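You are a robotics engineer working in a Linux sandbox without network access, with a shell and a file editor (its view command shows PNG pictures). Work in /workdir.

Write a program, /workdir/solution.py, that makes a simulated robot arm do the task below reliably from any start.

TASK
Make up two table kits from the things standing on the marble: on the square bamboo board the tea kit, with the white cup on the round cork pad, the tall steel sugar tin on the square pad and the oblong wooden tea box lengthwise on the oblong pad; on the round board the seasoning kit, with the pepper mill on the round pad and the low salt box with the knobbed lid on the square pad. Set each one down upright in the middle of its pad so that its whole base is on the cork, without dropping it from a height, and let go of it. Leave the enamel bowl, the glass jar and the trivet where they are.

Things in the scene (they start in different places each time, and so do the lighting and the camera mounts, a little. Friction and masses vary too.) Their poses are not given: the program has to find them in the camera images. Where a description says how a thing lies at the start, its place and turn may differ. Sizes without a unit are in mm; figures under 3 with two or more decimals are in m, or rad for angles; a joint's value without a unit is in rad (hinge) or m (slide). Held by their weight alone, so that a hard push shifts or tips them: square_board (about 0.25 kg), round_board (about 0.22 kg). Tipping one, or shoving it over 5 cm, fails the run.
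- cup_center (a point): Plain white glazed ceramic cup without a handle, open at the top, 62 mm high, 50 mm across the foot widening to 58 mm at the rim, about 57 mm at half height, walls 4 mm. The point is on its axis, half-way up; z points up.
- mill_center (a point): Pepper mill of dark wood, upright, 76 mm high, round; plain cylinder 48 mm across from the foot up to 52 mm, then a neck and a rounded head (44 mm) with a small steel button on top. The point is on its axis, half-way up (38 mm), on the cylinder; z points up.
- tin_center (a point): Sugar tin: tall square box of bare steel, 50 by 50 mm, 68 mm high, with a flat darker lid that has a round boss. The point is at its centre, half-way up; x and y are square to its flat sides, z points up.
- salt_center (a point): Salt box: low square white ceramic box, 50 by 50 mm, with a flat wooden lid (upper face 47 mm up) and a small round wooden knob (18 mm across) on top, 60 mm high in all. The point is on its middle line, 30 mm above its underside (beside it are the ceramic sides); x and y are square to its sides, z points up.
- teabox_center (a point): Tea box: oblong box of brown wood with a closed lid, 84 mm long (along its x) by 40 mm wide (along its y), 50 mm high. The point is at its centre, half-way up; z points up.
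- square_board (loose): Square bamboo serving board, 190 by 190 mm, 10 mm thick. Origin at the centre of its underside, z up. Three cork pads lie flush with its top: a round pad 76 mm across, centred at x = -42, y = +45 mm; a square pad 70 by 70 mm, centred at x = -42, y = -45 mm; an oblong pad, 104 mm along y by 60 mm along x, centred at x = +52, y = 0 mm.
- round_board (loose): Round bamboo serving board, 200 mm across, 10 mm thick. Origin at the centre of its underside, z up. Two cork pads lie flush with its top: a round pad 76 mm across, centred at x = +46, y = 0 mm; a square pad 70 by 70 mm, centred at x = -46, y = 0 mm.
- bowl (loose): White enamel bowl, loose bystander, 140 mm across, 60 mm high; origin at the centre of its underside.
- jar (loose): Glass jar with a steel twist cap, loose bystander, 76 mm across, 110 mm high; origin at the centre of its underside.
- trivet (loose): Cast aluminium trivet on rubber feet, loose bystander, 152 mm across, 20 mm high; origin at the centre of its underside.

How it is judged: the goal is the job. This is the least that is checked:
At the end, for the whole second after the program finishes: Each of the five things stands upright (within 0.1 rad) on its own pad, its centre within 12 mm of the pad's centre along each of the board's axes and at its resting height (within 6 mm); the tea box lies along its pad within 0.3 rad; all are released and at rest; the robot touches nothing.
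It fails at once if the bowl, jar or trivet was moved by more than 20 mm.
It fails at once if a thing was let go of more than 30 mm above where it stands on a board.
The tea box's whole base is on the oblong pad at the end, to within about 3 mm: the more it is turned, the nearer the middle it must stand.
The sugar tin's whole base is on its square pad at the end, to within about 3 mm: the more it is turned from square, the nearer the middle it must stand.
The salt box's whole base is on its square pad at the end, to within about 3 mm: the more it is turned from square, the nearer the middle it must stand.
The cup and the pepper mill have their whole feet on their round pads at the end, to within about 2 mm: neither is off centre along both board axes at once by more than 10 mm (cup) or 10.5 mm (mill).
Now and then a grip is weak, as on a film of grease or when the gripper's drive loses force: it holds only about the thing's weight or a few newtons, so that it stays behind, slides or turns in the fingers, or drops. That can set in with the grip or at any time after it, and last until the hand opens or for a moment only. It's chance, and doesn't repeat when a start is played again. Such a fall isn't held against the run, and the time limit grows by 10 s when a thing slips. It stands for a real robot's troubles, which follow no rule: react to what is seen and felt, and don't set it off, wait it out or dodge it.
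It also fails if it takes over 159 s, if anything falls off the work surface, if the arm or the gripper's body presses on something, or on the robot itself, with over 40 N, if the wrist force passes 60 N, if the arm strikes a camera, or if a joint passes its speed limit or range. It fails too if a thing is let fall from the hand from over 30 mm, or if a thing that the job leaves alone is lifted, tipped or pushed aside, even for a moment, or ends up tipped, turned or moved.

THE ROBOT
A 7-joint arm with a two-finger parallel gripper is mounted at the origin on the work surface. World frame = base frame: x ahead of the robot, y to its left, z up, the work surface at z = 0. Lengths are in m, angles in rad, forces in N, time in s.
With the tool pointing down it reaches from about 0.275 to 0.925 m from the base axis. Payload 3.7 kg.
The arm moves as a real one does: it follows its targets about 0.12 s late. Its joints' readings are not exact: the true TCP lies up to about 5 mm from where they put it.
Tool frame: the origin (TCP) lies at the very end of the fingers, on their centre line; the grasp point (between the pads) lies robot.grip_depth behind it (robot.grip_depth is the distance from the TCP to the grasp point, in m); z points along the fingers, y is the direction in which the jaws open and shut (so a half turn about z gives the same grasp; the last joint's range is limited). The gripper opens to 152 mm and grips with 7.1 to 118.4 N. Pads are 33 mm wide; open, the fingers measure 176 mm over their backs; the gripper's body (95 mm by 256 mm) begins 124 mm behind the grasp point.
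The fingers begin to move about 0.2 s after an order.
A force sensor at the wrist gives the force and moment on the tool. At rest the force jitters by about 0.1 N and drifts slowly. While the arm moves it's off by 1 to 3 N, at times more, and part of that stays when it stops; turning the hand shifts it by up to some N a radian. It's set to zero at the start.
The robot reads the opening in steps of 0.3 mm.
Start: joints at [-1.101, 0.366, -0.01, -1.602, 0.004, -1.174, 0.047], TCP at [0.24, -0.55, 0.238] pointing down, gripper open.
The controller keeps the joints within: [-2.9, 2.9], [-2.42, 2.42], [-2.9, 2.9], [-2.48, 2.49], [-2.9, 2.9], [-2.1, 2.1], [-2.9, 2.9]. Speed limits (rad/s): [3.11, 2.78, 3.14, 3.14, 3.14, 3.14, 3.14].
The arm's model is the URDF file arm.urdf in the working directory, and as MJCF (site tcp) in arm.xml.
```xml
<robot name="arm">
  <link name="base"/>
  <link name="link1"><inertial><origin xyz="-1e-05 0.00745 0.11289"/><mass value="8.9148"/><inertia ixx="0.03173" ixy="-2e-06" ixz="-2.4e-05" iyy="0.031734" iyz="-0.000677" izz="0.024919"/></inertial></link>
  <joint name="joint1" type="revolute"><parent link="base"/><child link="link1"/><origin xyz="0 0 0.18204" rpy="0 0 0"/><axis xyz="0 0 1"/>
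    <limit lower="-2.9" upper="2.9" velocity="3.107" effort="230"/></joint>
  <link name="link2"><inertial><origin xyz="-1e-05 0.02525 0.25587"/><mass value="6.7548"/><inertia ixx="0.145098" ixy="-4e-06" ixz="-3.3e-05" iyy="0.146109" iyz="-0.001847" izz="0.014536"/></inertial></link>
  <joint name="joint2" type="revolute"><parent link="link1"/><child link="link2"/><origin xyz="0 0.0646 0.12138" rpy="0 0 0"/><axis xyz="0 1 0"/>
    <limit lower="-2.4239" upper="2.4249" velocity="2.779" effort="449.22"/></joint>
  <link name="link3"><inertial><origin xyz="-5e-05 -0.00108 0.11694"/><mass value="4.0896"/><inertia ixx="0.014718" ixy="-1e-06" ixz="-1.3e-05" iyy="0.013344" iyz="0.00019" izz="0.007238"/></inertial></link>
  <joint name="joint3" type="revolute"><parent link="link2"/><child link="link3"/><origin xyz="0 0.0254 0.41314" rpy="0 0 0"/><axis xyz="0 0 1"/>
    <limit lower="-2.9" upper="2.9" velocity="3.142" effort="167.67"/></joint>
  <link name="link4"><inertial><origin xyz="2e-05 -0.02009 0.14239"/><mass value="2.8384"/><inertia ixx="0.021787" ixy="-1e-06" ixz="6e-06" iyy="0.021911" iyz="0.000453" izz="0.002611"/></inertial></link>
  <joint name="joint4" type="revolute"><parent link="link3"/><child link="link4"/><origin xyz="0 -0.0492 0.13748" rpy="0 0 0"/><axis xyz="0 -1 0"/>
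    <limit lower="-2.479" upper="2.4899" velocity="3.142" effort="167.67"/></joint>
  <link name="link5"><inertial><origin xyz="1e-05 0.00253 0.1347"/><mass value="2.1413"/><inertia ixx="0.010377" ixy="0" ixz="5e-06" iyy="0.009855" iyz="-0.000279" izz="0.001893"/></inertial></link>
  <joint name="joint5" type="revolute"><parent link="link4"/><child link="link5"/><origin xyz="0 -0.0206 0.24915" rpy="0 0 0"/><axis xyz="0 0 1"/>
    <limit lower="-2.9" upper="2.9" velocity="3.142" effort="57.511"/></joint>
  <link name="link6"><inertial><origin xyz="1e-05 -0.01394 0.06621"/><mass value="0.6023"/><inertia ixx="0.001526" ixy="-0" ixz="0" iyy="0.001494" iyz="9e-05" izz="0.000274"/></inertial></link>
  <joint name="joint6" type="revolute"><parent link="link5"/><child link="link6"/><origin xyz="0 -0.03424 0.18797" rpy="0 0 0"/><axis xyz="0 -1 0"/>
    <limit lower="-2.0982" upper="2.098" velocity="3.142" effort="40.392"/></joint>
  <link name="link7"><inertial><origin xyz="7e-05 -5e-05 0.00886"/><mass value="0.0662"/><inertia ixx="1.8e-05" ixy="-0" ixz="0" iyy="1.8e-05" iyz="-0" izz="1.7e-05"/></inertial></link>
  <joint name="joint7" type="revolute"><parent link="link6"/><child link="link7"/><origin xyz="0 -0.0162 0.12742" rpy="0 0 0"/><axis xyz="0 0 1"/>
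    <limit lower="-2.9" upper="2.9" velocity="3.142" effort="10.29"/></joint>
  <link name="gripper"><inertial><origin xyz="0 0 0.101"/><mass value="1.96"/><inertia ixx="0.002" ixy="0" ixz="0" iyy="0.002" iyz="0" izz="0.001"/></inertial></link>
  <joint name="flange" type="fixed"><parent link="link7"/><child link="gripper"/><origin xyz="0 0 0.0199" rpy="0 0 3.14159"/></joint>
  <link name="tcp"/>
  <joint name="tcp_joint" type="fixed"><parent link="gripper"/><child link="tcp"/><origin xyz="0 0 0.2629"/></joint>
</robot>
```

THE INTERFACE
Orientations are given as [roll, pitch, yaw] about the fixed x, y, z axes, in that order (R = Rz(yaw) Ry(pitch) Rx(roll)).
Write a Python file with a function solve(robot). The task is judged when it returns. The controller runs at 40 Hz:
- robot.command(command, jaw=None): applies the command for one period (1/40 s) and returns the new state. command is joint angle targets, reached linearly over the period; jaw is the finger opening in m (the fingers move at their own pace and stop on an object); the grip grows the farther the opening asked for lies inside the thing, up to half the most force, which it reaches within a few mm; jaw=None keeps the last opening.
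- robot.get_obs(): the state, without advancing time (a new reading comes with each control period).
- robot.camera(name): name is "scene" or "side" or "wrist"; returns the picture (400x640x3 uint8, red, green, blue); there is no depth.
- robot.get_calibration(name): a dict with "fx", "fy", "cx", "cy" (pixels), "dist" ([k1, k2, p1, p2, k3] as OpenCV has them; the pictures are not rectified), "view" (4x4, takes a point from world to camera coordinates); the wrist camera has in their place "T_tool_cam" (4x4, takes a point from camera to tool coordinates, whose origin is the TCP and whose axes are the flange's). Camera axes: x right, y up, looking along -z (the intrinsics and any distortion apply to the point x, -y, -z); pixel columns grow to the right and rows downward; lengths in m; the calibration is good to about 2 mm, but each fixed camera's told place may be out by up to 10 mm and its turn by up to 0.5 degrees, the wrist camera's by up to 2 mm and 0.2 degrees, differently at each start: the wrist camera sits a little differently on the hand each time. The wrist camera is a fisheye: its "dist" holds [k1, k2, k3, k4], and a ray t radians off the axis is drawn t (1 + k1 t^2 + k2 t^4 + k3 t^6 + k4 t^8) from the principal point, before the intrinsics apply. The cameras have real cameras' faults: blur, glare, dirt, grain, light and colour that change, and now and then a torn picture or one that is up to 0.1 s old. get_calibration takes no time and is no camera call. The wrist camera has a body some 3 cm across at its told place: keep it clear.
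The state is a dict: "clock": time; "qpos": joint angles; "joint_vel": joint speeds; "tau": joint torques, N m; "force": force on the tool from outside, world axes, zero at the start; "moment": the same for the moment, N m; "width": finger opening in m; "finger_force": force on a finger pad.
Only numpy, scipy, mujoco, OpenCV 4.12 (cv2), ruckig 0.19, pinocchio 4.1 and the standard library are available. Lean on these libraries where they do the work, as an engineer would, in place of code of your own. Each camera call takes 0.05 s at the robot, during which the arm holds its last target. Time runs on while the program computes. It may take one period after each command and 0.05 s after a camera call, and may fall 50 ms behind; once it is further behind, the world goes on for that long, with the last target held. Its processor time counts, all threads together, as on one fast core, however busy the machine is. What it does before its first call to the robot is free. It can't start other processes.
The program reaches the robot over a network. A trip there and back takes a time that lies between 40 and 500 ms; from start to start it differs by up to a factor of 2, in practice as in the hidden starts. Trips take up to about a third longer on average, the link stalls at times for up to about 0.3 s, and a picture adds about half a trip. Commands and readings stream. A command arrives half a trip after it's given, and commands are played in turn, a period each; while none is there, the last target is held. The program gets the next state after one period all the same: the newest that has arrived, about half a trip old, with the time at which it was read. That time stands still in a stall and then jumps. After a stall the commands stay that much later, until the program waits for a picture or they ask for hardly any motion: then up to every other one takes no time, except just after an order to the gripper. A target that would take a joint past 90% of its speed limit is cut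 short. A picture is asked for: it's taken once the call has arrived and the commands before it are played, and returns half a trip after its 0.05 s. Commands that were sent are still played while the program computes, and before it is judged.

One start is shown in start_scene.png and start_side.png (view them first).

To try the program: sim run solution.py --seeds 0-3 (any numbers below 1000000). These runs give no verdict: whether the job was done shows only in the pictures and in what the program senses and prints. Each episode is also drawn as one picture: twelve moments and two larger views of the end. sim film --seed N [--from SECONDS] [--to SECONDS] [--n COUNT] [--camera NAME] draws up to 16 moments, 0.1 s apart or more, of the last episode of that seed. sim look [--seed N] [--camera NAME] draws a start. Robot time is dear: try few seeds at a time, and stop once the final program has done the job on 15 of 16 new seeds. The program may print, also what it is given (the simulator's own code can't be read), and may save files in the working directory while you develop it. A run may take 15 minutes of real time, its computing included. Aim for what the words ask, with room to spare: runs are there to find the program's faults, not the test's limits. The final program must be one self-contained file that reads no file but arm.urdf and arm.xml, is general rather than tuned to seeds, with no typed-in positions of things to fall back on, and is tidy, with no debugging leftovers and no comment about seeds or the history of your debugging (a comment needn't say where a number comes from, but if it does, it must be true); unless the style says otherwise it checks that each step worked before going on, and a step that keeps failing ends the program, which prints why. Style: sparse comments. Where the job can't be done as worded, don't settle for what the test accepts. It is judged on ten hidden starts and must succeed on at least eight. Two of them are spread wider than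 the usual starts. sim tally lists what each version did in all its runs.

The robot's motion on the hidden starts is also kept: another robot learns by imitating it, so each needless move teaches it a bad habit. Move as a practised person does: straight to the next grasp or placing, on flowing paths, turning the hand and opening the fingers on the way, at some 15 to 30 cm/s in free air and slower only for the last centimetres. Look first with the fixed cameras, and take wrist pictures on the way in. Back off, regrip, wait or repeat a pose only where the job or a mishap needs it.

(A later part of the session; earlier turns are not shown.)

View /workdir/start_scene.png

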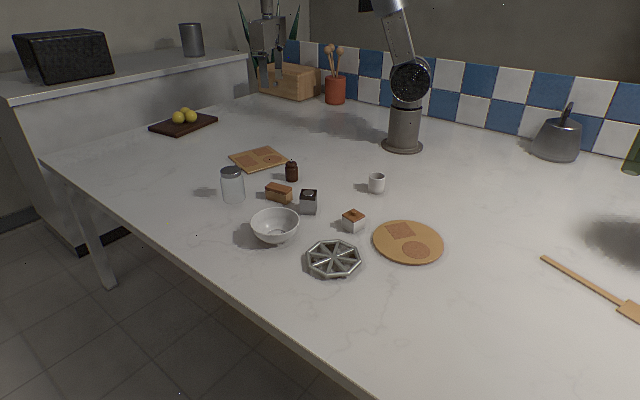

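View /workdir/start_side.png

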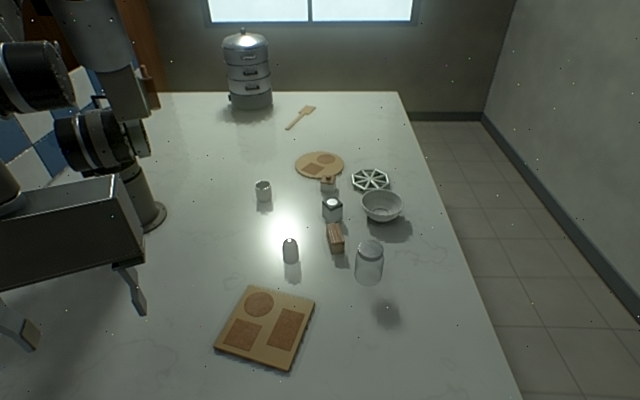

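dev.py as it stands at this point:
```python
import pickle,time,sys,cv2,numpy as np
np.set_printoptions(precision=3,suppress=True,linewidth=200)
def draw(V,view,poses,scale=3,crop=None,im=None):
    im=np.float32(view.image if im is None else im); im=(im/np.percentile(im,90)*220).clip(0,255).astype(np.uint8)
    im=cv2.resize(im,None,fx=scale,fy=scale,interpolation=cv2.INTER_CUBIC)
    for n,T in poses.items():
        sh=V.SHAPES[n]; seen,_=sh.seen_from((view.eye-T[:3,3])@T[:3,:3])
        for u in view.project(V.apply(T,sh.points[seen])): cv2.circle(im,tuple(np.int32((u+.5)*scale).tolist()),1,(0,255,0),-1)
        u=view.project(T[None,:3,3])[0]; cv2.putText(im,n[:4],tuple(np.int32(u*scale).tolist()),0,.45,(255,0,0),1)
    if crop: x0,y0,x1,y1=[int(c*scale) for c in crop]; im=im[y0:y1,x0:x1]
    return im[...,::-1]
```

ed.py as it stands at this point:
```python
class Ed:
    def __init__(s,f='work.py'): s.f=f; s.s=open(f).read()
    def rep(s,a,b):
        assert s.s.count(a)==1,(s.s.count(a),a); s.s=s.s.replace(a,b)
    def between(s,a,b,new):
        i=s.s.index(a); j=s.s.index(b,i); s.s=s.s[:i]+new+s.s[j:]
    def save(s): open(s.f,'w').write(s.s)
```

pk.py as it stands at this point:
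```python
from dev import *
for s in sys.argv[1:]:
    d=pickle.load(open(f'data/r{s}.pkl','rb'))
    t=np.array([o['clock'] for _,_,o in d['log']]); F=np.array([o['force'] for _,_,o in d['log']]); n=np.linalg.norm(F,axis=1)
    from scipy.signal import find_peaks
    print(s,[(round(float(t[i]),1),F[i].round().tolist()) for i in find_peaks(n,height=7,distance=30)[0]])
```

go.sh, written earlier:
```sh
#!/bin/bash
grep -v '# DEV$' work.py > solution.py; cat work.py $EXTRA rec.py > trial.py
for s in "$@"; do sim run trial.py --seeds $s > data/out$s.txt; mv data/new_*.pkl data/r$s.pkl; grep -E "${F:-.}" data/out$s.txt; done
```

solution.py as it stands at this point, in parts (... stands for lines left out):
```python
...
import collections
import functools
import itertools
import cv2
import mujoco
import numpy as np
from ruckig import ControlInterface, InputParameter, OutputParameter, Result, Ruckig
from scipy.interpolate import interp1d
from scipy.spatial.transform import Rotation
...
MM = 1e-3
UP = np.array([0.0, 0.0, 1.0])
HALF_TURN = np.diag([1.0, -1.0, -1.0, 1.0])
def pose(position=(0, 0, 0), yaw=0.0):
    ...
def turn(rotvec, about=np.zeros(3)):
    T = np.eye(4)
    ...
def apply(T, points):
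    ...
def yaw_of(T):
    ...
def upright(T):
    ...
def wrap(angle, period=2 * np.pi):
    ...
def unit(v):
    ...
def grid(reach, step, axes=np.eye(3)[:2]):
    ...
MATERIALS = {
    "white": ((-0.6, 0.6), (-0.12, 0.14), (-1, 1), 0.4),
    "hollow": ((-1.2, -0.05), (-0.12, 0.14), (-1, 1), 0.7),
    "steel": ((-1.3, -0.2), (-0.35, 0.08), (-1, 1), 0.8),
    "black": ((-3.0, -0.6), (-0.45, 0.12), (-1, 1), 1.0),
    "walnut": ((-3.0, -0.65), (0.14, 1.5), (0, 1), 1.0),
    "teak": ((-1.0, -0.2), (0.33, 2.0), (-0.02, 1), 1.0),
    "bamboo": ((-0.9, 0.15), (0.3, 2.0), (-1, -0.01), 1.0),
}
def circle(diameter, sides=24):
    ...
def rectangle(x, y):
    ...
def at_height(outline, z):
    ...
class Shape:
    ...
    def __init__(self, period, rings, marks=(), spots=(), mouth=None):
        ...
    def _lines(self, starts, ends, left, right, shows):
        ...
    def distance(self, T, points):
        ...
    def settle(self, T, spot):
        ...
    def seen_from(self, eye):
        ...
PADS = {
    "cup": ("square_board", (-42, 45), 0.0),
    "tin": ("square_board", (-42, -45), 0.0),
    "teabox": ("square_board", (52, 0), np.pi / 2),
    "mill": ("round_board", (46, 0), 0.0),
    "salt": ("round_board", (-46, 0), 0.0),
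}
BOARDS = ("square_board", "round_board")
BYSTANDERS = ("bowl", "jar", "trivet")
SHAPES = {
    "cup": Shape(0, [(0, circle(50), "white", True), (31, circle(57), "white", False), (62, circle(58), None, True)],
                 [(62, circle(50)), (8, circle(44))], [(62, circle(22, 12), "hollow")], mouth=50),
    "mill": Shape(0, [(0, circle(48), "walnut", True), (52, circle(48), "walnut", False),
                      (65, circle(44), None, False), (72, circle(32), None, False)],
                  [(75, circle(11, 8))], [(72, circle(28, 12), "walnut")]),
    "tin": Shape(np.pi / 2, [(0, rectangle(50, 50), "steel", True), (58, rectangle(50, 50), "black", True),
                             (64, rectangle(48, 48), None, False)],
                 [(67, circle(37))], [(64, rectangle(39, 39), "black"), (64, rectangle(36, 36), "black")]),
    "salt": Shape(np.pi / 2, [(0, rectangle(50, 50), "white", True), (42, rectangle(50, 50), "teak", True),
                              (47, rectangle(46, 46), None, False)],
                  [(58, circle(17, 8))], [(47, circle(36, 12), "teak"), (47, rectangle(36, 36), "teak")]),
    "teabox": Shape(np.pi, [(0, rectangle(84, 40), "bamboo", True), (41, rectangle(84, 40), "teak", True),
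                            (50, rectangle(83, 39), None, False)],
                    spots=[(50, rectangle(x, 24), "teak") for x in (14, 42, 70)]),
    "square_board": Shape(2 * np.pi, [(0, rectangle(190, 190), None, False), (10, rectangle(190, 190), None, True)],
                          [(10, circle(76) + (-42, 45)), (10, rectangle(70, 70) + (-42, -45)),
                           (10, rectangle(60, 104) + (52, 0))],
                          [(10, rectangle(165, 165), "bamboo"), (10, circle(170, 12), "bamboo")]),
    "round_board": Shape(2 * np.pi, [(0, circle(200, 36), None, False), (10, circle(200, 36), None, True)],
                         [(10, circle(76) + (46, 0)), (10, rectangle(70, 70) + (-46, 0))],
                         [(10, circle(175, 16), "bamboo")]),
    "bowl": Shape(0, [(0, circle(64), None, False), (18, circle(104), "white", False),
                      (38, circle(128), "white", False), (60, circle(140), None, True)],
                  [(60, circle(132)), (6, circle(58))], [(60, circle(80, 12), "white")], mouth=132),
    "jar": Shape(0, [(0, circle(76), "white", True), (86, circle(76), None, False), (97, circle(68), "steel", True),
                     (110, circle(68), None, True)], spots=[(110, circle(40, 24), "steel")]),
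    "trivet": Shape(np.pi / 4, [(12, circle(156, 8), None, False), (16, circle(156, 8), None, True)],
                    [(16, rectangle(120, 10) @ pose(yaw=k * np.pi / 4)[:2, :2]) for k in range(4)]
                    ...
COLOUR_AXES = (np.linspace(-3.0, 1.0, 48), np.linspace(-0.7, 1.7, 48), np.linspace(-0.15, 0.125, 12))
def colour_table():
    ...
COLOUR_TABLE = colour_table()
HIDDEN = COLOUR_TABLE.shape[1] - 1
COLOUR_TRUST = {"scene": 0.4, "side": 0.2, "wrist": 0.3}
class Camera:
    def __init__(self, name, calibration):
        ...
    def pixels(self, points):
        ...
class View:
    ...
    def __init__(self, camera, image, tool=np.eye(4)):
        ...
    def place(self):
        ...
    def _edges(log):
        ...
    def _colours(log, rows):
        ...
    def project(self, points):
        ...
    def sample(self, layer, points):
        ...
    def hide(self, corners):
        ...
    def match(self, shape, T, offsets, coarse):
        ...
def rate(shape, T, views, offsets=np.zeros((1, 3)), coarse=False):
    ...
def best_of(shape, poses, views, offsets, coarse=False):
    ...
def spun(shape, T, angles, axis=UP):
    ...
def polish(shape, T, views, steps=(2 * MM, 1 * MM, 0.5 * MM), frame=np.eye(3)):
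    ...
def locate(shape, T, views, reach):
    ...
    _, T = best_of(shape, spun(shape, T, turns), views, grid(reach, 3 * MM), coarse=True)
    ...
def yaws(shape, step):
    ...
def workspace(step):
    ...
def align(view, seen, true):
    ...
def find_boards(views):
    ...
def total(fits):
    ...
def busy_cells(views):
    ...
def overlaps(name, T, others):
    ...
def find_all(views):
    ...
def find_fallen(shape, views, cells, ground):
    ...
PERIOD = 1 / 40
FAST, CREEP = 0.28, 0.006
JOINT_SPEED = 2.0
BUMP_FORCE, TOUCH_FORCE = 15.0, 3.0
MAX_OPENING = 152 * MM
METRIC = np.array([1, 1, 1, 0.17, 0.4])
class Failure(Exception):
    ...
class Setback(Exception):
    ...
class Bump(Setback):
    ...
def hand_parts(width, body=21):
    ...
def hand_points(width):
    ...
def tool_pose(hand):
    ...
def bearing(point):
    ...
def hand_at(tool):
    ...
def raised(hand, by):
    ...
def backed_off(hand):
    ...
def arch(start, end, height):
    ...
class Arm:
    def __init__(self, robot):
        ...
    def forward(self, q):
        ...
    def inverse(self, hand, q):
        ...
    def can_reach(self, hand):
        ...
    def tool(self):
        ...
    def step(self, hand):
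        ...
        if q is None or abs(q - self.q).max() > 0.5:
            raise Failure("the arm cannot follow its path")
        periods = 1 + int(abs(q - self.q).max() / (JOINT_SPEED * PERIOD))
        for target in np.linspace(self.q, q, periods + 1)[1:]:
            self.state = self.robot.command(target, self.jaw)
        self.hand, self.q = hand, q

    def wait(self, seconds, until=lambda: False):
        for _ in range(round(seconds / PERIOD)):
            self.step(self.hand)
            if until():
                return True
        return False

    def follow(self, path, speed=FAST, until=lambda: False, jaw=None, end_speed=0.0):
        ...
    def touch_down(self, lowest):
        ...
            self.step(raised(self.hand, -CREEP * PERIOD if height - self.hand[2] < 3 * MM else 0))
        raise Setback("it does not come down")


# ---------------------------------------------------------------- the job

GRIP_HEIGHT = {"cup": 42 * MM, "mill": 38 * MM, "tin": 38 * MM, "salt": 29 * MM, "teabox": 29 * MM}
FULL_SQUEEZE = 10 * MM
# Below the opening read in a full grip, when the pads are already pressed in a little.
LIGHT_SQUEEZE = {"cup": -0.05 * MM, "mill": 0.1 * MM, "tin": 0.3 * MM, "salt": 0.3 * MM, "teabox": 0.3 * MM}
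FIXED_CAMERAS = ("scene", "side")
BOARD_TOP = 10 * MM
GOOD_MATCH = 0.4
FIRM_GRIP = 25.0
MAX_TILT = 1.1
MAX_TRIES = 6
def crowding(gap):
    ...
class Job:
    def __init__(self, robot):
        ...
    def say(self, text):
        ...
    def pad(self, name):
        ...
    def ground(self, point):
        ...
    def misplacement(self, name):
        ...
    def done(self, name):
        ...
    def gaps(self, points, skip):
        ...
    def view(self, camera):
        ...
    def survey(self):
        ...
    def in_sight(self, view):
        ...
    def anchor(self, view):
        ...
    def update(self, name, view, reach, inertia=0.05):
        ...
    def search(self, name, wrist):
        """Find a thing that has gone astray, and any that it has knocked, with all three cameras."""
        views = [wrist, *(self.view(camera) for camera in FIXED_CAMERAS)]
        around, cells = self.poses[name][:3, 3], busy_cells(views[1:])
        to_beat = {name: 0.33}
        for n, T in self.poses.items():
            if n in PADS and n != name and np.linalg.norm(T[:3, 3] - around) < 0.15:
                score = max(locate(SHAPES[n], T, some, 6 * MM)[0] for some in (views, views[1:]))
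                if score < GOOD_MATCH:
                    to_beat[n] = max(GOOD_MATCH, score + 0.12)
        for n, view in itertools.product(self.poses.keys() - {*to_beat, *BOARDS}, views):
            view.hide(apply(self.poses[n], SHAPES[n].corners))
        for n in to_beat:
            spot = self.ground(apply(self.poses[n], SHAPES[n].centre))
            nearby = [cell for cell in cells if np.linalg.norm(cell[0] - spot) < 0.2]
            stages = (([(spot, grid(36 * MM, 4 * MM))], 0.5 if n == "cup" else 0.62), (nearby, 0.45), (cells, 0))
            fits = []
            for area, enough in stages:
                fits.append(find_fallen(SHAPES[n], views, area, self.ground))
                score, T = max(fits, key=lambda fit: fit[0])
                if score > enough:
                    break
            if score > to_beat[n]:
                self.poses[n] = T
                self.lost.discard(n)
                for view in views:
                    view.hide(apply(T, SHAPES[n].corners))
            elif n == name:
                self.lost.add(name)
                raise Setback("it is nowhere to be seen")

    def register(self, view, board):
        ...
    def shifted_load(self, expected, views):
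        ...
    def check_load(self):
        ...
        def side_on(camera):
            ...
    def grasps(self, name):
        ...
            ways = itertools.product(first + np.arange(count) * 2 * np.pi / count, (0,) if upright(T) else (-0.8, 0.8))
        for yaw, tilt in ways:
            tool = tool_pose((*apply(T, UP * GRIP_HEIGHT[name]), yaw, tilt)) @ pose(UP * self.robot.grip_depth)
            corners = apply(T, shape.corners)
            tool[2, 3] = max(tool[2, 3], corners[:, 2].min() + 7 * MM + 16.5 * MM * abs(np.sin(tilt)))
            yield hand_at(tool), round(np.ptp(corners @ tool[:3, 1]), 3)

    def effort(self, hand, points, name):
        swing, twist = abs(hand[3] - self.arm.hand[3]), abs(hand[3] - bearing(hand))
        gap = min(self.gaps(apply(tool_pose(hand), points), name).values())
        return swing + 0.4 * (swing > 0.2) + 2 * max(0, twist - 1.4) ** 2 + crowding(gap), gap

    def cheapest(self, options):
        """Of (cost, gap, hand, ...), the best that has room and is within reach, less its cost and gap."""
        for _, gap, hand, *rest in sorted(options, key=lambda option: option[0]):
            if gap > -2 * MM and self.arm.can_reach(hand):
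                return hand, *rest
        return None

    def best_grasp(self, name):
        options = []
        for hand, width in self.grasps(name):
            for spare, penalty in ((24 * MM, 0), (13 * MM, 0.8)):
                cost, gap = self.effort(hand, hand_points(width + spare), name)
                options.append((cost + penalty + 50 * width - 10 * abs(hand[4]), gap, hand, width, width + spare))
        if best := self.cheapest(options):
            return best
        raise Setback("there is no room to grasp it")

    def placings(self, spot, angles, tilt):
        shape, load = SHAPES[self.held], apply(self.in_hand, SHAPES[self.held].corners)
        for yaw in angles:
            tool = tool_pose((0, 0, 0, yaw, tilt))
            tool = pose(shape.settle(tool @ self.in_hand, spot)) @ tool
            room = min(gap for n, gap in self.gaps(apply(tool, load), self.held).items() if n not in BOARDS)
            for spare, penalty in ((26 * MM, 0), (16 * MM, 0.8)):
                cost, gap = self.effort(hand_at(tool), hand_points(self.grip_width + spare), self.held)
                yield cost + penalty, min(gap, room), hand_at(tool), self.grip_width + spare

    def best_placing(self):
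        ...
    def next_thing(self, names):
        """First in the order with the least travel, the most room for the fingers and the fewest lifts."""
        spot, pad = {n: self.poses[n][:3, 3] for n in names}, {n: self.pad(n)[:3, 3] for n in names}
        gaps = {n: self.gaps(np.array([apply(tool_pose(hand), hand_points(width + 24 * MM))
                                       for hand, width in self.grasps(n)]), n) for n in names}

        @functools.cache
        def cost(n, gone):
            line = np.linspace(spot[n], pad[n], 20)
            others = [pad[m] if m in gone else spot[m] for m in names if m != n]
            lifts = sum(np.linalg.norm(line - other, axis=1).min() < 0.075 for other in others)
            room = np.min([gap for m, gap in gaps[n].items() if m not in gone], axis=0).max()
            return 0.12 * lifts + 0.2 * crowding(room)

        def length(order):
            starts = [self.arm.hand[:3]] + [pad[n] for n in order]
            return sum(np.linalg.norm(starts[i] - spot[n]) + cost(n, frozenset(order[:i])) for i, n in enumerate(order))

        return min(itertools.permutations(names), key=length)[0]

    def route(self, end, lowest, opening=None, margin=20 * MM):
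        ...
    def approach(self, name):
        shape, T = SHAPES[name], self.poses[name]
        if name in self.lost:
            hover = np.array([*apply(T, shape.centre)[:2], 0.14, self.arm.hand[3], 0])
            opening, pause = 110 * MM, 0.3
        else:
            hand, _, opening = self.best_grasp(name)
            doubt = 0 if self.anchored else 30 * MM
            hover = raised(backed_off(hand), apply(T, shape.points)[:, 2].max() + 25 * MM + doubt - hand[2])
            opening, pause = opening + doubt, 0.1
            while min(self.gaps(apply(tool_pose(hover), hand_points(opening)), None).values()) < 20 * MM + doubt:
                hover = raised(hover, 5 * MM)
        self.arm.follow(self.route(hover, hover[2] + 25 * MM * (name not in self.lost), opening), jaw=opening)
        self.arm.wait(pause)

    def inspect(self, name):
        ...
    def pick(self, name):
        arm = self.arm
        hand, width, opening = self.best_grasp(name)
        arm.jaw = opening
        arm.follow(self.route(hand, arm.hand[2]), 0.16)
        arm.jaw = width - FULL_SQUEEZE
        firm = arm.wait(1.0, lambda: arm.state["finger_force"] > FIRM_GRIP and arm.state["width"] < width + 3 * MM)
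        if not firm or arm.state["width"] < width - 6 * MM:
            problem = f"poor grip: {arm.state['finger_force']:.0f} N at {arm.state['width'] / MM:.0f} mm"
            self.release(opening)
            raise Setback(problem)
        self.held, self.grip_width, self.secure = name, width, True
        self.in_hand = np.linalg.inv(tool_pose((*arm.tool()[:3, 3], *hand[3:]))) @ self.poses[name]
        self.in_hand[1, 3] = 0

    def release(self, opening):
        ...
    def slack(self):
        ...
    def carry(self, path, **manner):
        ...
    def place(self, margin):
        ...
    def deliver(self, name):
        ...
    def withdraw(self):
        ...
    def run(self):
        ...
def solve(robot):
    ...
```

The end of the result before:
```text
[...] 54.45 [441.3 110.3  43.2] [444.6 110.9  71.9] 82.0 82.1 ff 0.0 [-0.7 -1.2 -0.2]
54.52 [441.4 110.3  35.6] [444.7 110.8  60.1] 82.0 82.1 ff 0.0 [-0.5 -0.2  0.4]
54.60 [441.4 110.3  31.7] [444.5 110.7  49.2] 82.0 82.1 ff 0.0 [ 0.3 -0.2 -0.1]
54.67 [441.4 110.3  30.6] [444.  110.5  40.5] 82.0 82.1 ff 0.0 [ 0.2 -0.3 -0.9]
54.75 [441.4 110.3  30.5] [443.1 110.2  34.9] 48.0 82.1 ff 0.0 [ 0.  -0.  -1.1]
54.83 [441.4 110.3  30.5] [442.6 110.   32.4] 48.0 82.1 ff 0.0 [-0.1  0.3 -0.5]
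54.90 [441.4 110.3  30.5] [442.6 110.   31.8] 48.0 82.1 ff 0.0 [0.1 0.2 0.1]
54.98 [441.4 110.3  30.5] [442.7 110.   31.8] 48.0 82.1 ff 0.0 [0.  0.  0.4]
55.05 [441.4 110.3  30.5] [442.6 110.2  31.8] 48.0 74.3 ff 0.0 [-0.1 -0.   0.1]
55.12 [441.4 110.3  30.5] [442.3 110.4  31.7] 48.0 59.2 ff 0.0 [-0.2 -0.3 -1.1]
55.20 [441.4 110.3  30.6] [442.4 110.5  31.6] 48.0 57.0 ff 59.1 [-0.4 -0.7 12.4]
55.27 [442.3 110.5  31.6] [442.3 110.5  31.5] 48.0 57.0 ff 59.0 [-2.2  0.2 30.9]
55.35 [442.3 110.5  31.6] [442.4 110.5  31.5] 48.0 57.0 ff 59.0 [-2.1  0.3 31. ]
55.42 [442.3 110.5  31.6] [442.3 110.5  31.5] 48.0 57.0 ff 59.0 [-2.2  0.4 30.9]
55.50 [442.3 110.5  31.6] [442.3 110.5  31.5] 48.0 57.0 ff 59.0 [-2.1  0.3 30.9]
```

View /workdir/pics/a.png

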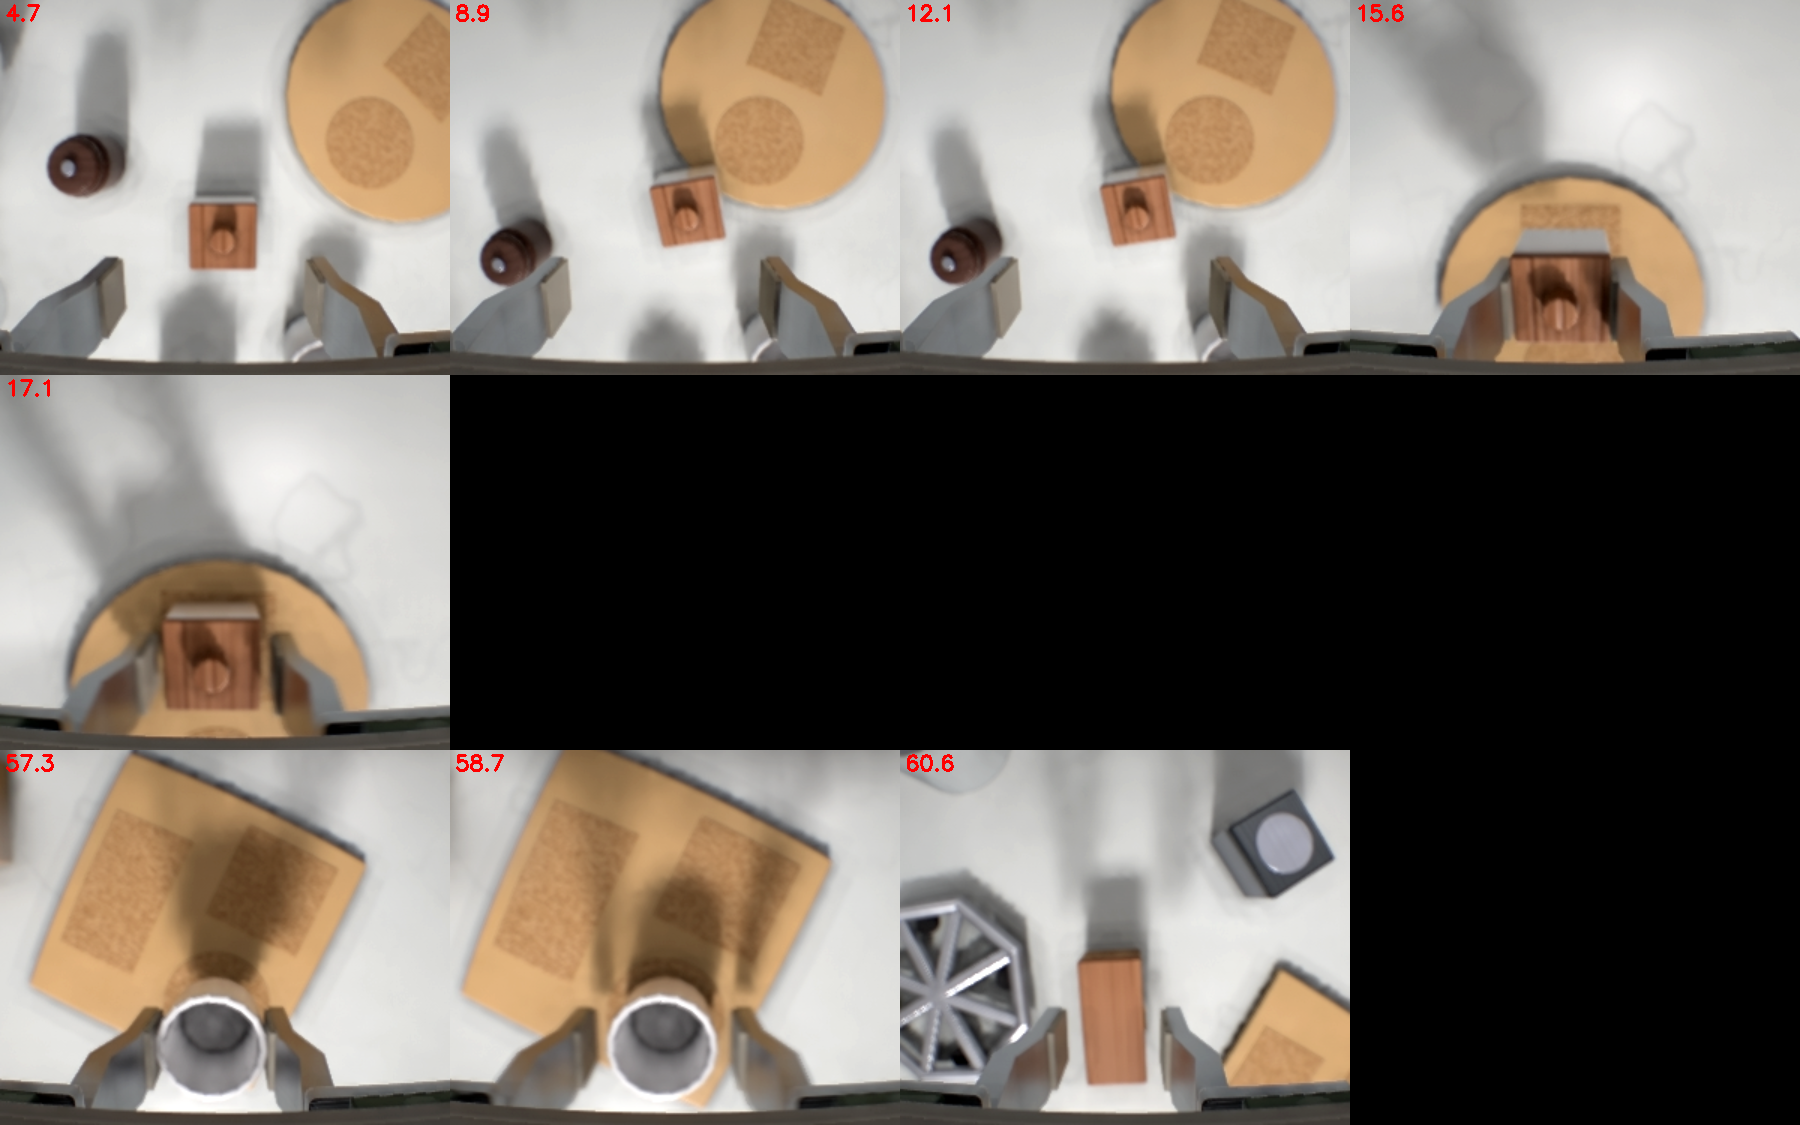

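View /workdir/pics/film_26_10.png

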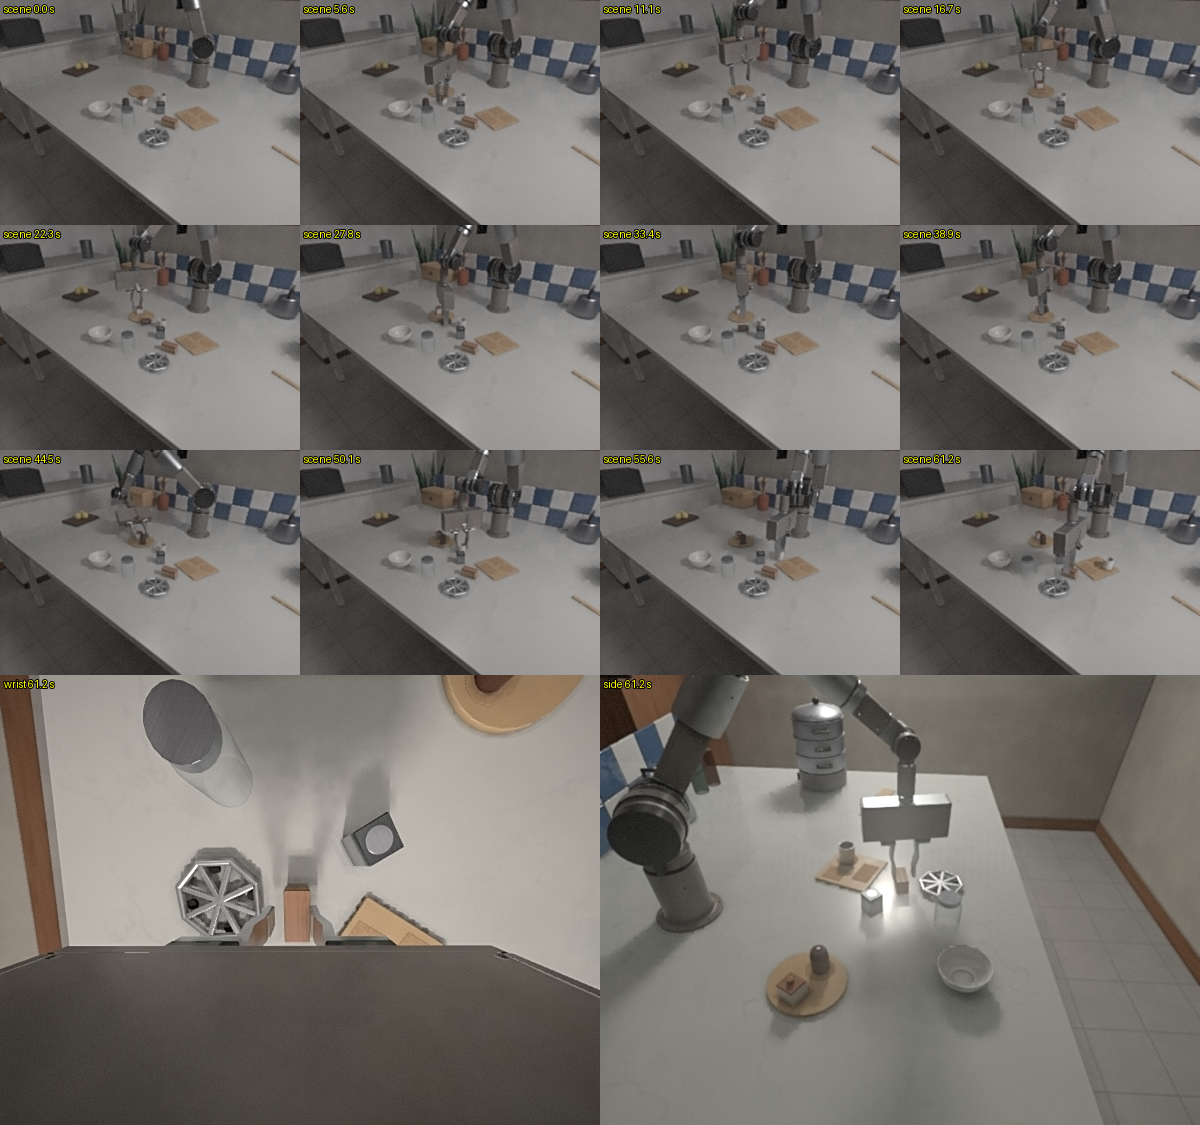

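```bash
cd /workdir; cat > dyn2.py <<'E'
from dev import *
import work as S
def segs(s):
    d=pickle.load(open(f'data/r{s}.pkl','rb')); L=d['log']
    class R: get_obs=lambda s:L[0][2]
    A=S.Arm(R()); C=np.array([q for q,_,_ in L]); Q=np.array([o['qpos'] for _,_,o in L]); J=np.array([j for _,j,_ in L])
    P=np.array([A.forward(q)[:3,3] for q in C]); M=np.array([A.forward(q)[:3,3] for q in Q])
    for n,_,o,i in d['shots']:
        if n=='wrist' and i+45<len(L) and o['finger_force']<1 and P[i+40,2]<P[i,2]-.04 and P[i,2]<.13 and np.linalg.norm(P[i+40,:2]-P[i,:2])<.02:
            yield s,o['clock'],C[i:i+45],Q[i:i+45],P[i:i+45],M[i:i+45]
if __name__=='__main__':
  G=[g for s in sys.argv[1:] for g in segs(s)]; E=[]
  for s,t,C,Q,P,M in G:
    u=P[-1,:2]/np.linalg.norm(P[-1,:2]); m=M[:,2]<P[0,2]-.02; e=((M-P[-1])[:,:2]@u*1e3)[m]; f=((M-P[-1])[:,:2]@[-u[1],u[0]]*1e3)[m]
    E.append((e[abs(e).argmax()],f[abs(f).argmax()],np.linalg.norm(P[-1,:2])))
  E=np.array(E); k=np.argsort(E[:,2]); print(E[k].T.round(2))
  img=np.full((1200,1800,3),255,np.uint8)
  for a,i in enumerate(np.argsort(-E[:,0])[[0,1,2,3,-4,-1]]):
    s,t,C,Q,P,M=G[i]; n=np.arange(45)
    for r,j in enumerate([1,3,5]):
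        y0=200+400*r; cv2.line(img,(a*300,y0),(a*300+290,y0),(200,200,200))
        c=np.interp(n-6.3,n,C[:,j])
        for X,col in (((Q[:,j]-c)*15000,(0,0,255)),(np.gradient(c)*40*500,(0,160,0)),(np.gradient(Q[:,j])*40*500,(255,0,0))): cv2.polylines(img,[np.int32(np.c_[a*300+n*6.5,y0-X])],False,col,1,cv2.LINE_AA)
  cv2.imwrite('pics/a.png',img)
E
python3 dyn2.py 0 1 2 3 4 5 9 10
```

View /workdir/pics/a.png

```text
[[ 3.36  1.56  3.39  1.55 -1.25  1.76 -1.17  1.22 -1.28 -1.18 -1.21  1.72  4.46 -1.31  1.81 -1.47  1.2  -1.43 -1.41  3.83 -1.31 -1.42  1.83  7.32 -1.33 -1.17 -1.22  1.84 -1.3   1.32  1.86  2.61
   2.43 -1.33 -1.22  5.82  1.    1.89 -1.3 ]
 [-1.12  1.75 -1.35  1.86 -0.34 -0.82 -0.32 -0.86 -1.31 -3.02  0.22  1.24 -1.68  3.55  1.42 -2.65 -0.68 -0.54  0.54  0.38 -0.5   0.34 -0.33 -2.39 -0.79 -0.33 -1.86 -0.45  2.57  2.25  1.93 -0.39
  -1.29  0.95  0.42  2.38  2.91  0.44  1.1 ]
 [ 0.45  0.46  0.46  0.47  0.47  0.48  0.49  0.49  0.49  0.49  0.5   0.51  0.54  0.56  0.56  0.56  0.56  0.56  0.57  0.57  0.59  0.6   0.6   0.61  0.61  0.62  0.62  0.62  0.63  0.63  0.64  0.66
   0.66  0.66  0.67  0.68  0.69  0.71  0.72]]
```

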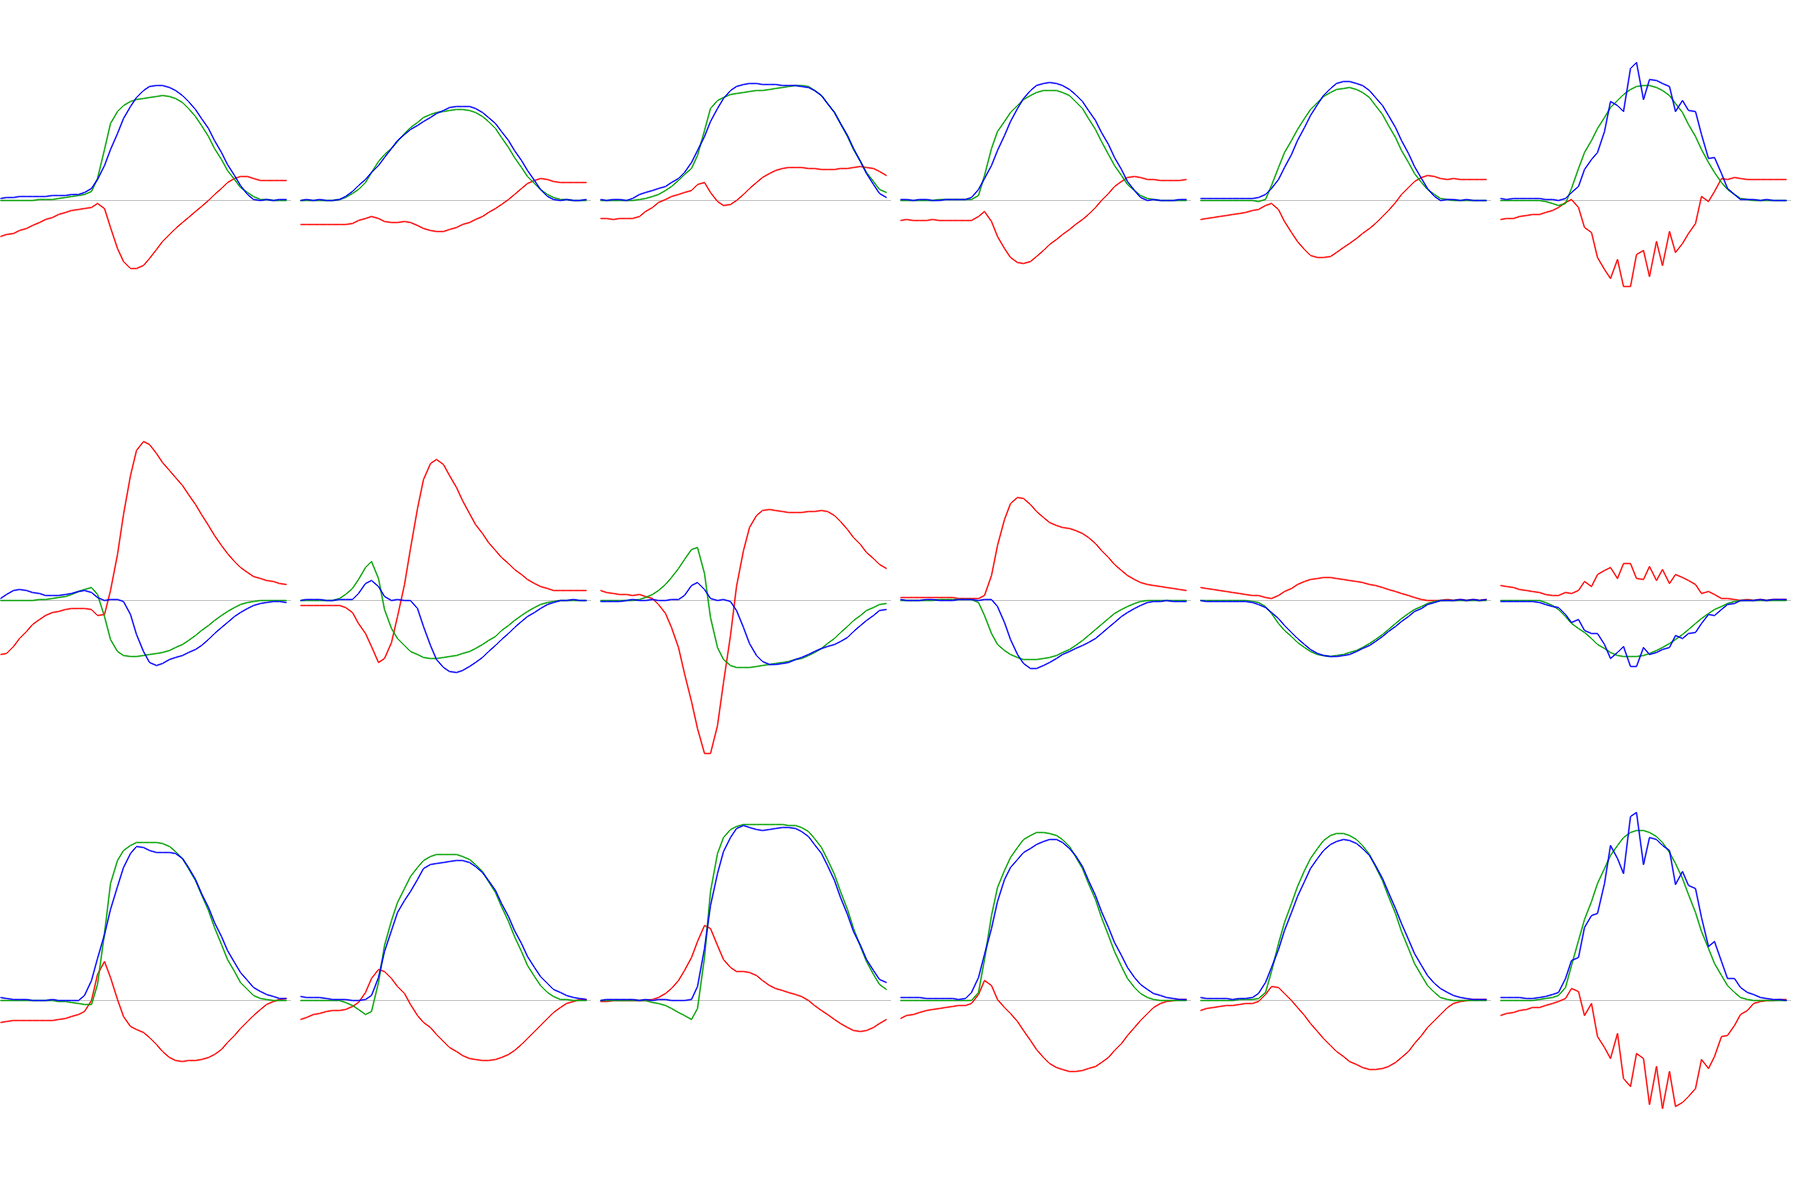

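```bash
cd /workdir; python3 - <<'E' || exit
from ed import Ed
e=Ed()
e.rep('''            for spare, penalty in ((24 * MM, 0), (13 * MM, 0.8)):
                cost, gap = self.effort(hand, hand_points(width + spare), name)
                options.append((cost + penalty + 50 * width - 10 * abs(hand[4]), gap, hand, width, width + spare))
''','''            for spare in SPARE_OPENINGS:
                cost, gap = self.effort(name, hand, width, spare)
                options.append((cost + 50 * width - 10 * abs(hand[4]), gap, hand, width, width + spare))
''')
e.rep('''            for spare, penalty in ((26 * MM, 0), (16 * MM, 0.8)):
                cost, gap = self.effort(hand_at(tool), hand_points(self.grip_width + spare), self.held)
                yield cost + penalty, min''','''            for spare in SPARE_OPENINGS[:2]:
                cost, gap = self.effort(self.held, hand_at(tool), self.grip_width, spare)
                yield cost, min''')
e.between("    def effort(","    def cheapest(",'''    def effort(self, name, hand, width, spare):
        """The cost of a hand pose around a thing, and the least room that it leaves the fingers."""
        swing, twist = abs(hand[3] - self.arm.hand[3]), abs(hand[3] - bearing(hand))
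        gap = min(self.gaps(apply(tool_pose(hand), hand_points(width + spare)), name).values())
        turning = swing + 0.4 * (swing > 0.2) + 2 * max(0, twist - 1.4) ** 2
        return turning + crowding(gap) + crowding(spare / 2), min(gap, spare / 2)

''')
e.rep("hand_points(width + 24 * MM)","hand_points(width + SPARE_OPENINGS[0])")
e.rep("FULL_SQUEEZE = 10","SPARE_OPENINGS = (28 * MM, 20 * MM, 14 * MM)\nFULL_SQUEEZE = 10")
e.rep('''.max() + 25 * MM + doubt - hand[2])
''','''.max() + 35 * MM + doubt - hand[2])
            # From a little beyond it, the elbow need not reverse on the way down; reversing makes the hand swerve.
            hover[:2] += 3 * MM * unit(hover[:2])
''')
e.rep("hover[2] + 25 * MM * (name","hover[2] + 20 * MM * (name")
e.between('        self.say(f"   pick','        if not firm or','''        _, room = self.effort(name, hand, width, opening - width)
        self.say(f"   pick {name} {hand.round(3)} open {opening:.3f} gap {room:.3f}")  # DEV
        arm.jaw = opening
        arm.follow(self.route(hand, arm.hand[2]), 0.16 if room > 11 * MM else 0.07)
        arm.jaw = width - FULL_SQUEEZE
        # Drifting up keeps the arm, which is still settling, from pressing the gripped thing down.
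        firm = arm.wait(1.0, lambda: arm.state["finger_force"] > FIRM_GRIP and arm.state["width"] < width + 3 * MM,
                        drift=CREEP)
''')
e.rep('''until=lambda: False):
        for _ in range(round(seconds / PERIOD)):
            self.step(self.hand)''','''until=lambda: False, drift=0.0):
        for _ in range(round(seconds / PERIOD)):
            self.step(raised(self.hand, drift * PERIOD))''')
e.rep("                if score > enough:","                if T is not None and max(score, rate(SHAPES[n], T, [wrist])[0] - 0.2) > enough:")
e.save()
E
export F='seed|peaks|:|pick|search|Error|line'; EXTRA=drop.py ./go.sh 10; F='seed|peaks|:|pick|search|Error|line|contact' ./go.sh 11 12; python3 pk.py 10 11 12; python3 dyn2.py 10 11 12
```

```text
seed 10: ran (37.21 s, 4.3 s of it while the program computed)
  peaks (forces smoothed over 0.04 s; joint_speed as a share of its limit): {'wrist_N': 5.26, 'joint_speed': 0.21}
  printed:
      4.7 s     pick salt [ 0.547 -0.115  0.018 -1.401 -0.   ] open 0.078 gap 0.014
      7.5 s  salt: it slipped out of the fingers
      9.3 s     search salt [0.52] [ 0.513 -0.163  0.   ] [0. 0. 1.] [ 1.   -0.02  0.  ]
      9.6 s     pick salt [ 0.513 -0.162  0.018 -1.575 -0.   ] open 0.078 gap 0.008
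     15.7 s  salt: on its pad, off by -4.8, 0.3 mm and 0.03 rad
     18.0 s     pick mill [ 0.661 -0.153  0.026 -2.073 -0.   ] open 0.076 gap 0.014
     20.8 s  mill: it slipped out of the fingers
     22.5 s     search mill [0.72] [ 0.545 -0.171  0.   ] [0. 0. 1.] [1. 0. 0.]
     22.7 s     pick mill [ 0.545 -0.174  0.026 -2.073 -0.   ] open 0.076 gap 0.014
     27.6 s  mill: on its pad, off by -1.9, -4.1 mm and 0.00 rad
     29.4 s     pick cup [ 0.454 -0.024  0.031 -2.073 -0.   ] open 0.086 gap 0.014
     32.1 s  cup: it slipped out of the fingers
     33.8 s     search cup [0.24, 0.4, 0.4] [0.512 0.077 0.029] [0.71 0.71 0.  ] [ 0.  0. -1.]
     33.8 s  cup: there is no room to grasp it
     33.8 s  cup: there is no room to grasp it
     33.8 s  cup: there is no room to grasp it
     33.8 s  cup: there is no room to grasp it
     33.8 s  cup: there is no room to grasp it
     33.8 s  stopping: cup: there is no room to grasp it, after 6 tries
seed 10 drawn, picture: /workdir/pics/film_27_10.png
seed 11: ran (41.58 s, 1.8 s of it while the program computed)
  peaks (forces smoothed over 0.04 s; joint_speed as a share of its limit): {'wrist_N': 4.74, 'joint_speed': 0.34}
  printed:
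      4.4 s     pick cup [ 0.508 -0.085  0.031 -1.159 -0.   ] open 0.086 gap 0.014
      9.9 s     contact True 0.7 [ 0.546  0.464  0.04  -1.159 -0.   ] ff 22
     10.4 s  cup: on its pad, off by 0.2, -0.1 mm and 0.00 rad
     12.5 s     pick teabox [ 0.596  0.172  0.018 -0.371 -0.   ] open 0.068 gap 0.014
     17.1 s     contact True 1.0 [ 0.613  0.383  0.027  1.131 -0.   ] ff 17
     17.5 s  teabox: on its pad, off by 4.6, 1.8 mm and 0.02 rad
     20.0 s     pick tin [ 0.567  0.007  0.026  1.371 -0.   ] open 0.078 gap 0.014
     24.7 s     contact True 0.9 [ 0.506  0.382  0.036  1.09  -0.   ] ff 13
     25.1 s  tin: on its pad, off by -0.5, 1.1 mm and -0.03 rad
     27.3 s     pick salt [ 0.493  0.082  0.018  0.443 -0.   ] open 0.078 gap 0.014
     32.3 s     contact True 1.0 [ 0.509 -0.329  0.027  0.477 -0.   ] ff 24
     32.7 s  salt: on its pad, off by 1.3, 0.1 mm and 0.00 rad
     34.5 s     pick mill [ 0.614 -0.199  0.026  0.477 -0.   ] open 0.076 gap 0.014
     38.8 s     contact True 0.9 [ 0.549 -0.41   0.036  0.477 -0.   ] ff 24
     39.2 s  mill: on its pad, off by -0.7, 0.7 mm and 0.00 rad
seed 11 drawn, picture: /workdir/pics/film_28_11.png
seed 12: ran (46.57 s, 2.21 s of it while the program computed)
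  peaks (forces smoothed over 0.04 s; joint_speed as a share of its limit): {'wrist_N': 5.64, 'joint_speed': 0.29}
  printed:
      4.9 s     pick tin [ 0.55   0.005  0.026 -1.183 -0.   ] open 0.078 gap 0.014
      9.8 s     contact True 0.9 [ 0.551 -0.299  0.036 -1.886 -0.   ] ff 23
     10.2 s  tin: on its pad, off by 0.5, 1.5 mm and -0.01 rad
     12.9 s     pick salt [ 0.671  0.1    0.018 -0.877 -0.   ] open 0.078 gap 0.014
     15.0 s  salt: it slipped out of the fingers
     16.6 s     search salt [0.67] [0.667 0.098 0.   ] [0. 0. 1.] [-0.76 -0.65  0.  ]
     16.8 s     pick salt [ 0.667  0.098  0.018 -0.893 -0.   ] open 0.078 gap 0.014
     22.1 s     contact True 1.0 [ 0.408  0.479  0.027 -1.145 -0.   ] ff 26
     22.5 s  salt: on its pad, off by -0.1, -1.7 mm and 0.02 rad
     24.9 s     pick teabox [ 0.506  0.121  0.018 -0.52  -0.   ] open 0.068 gap 0.014
     29.9 s     contact True 0.9 [ 0.655 -0.288  0.027 -1.884 -0.   ] ff 16
     30.3 s  teabox: on its pad, off by 0.7, -2.6 mm and -0.03 rad
     32.3 s     pick cup [ 0.718 -0.051  0.031 -1.884 -0.   ] open 0.086 gap 0.014
     36.4 s     contact True 0.8 [ 0.578 -0.214  0.039 -1.884 -0.   ] ff 17
     36.8 s  cup: on its pad, off by -1.3, 0.5 mm and 0.00 rad
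     38.5 s     pick mill [ 0.497 -0.082  0.026 -1.884 -0.   ] open 0.076 gap 0.014
     43.9 s     contact True 1.0 [ 0.449  0.394  0.036 -0.837 -0.   ] ff 23
     44.3 s  mill: on its pad, off by 2.0, 1.8 mm and 0.00 rad
seed 12 drawn, picture: /workdir/pics/film_29_12.png
10 []
11 []
12 [(34.4, [-3.0, 6.0, -4.0])]
[[-1.25  1.12  1.24 -1.06  1.21  1.26 -1.29 -1.21  1.17  1.69  6.02  1.51]
 [ 0.41 -1.26  2.37 -1.5  -0.72  1.75  1.33 -0.52  3.21 -0.43  2.3  -1.21]
 [ 0.46  0.5   0.5   0.52  0.52  0.56  0.57  0.62  0.65  0.68  0.68  0.72]]
```

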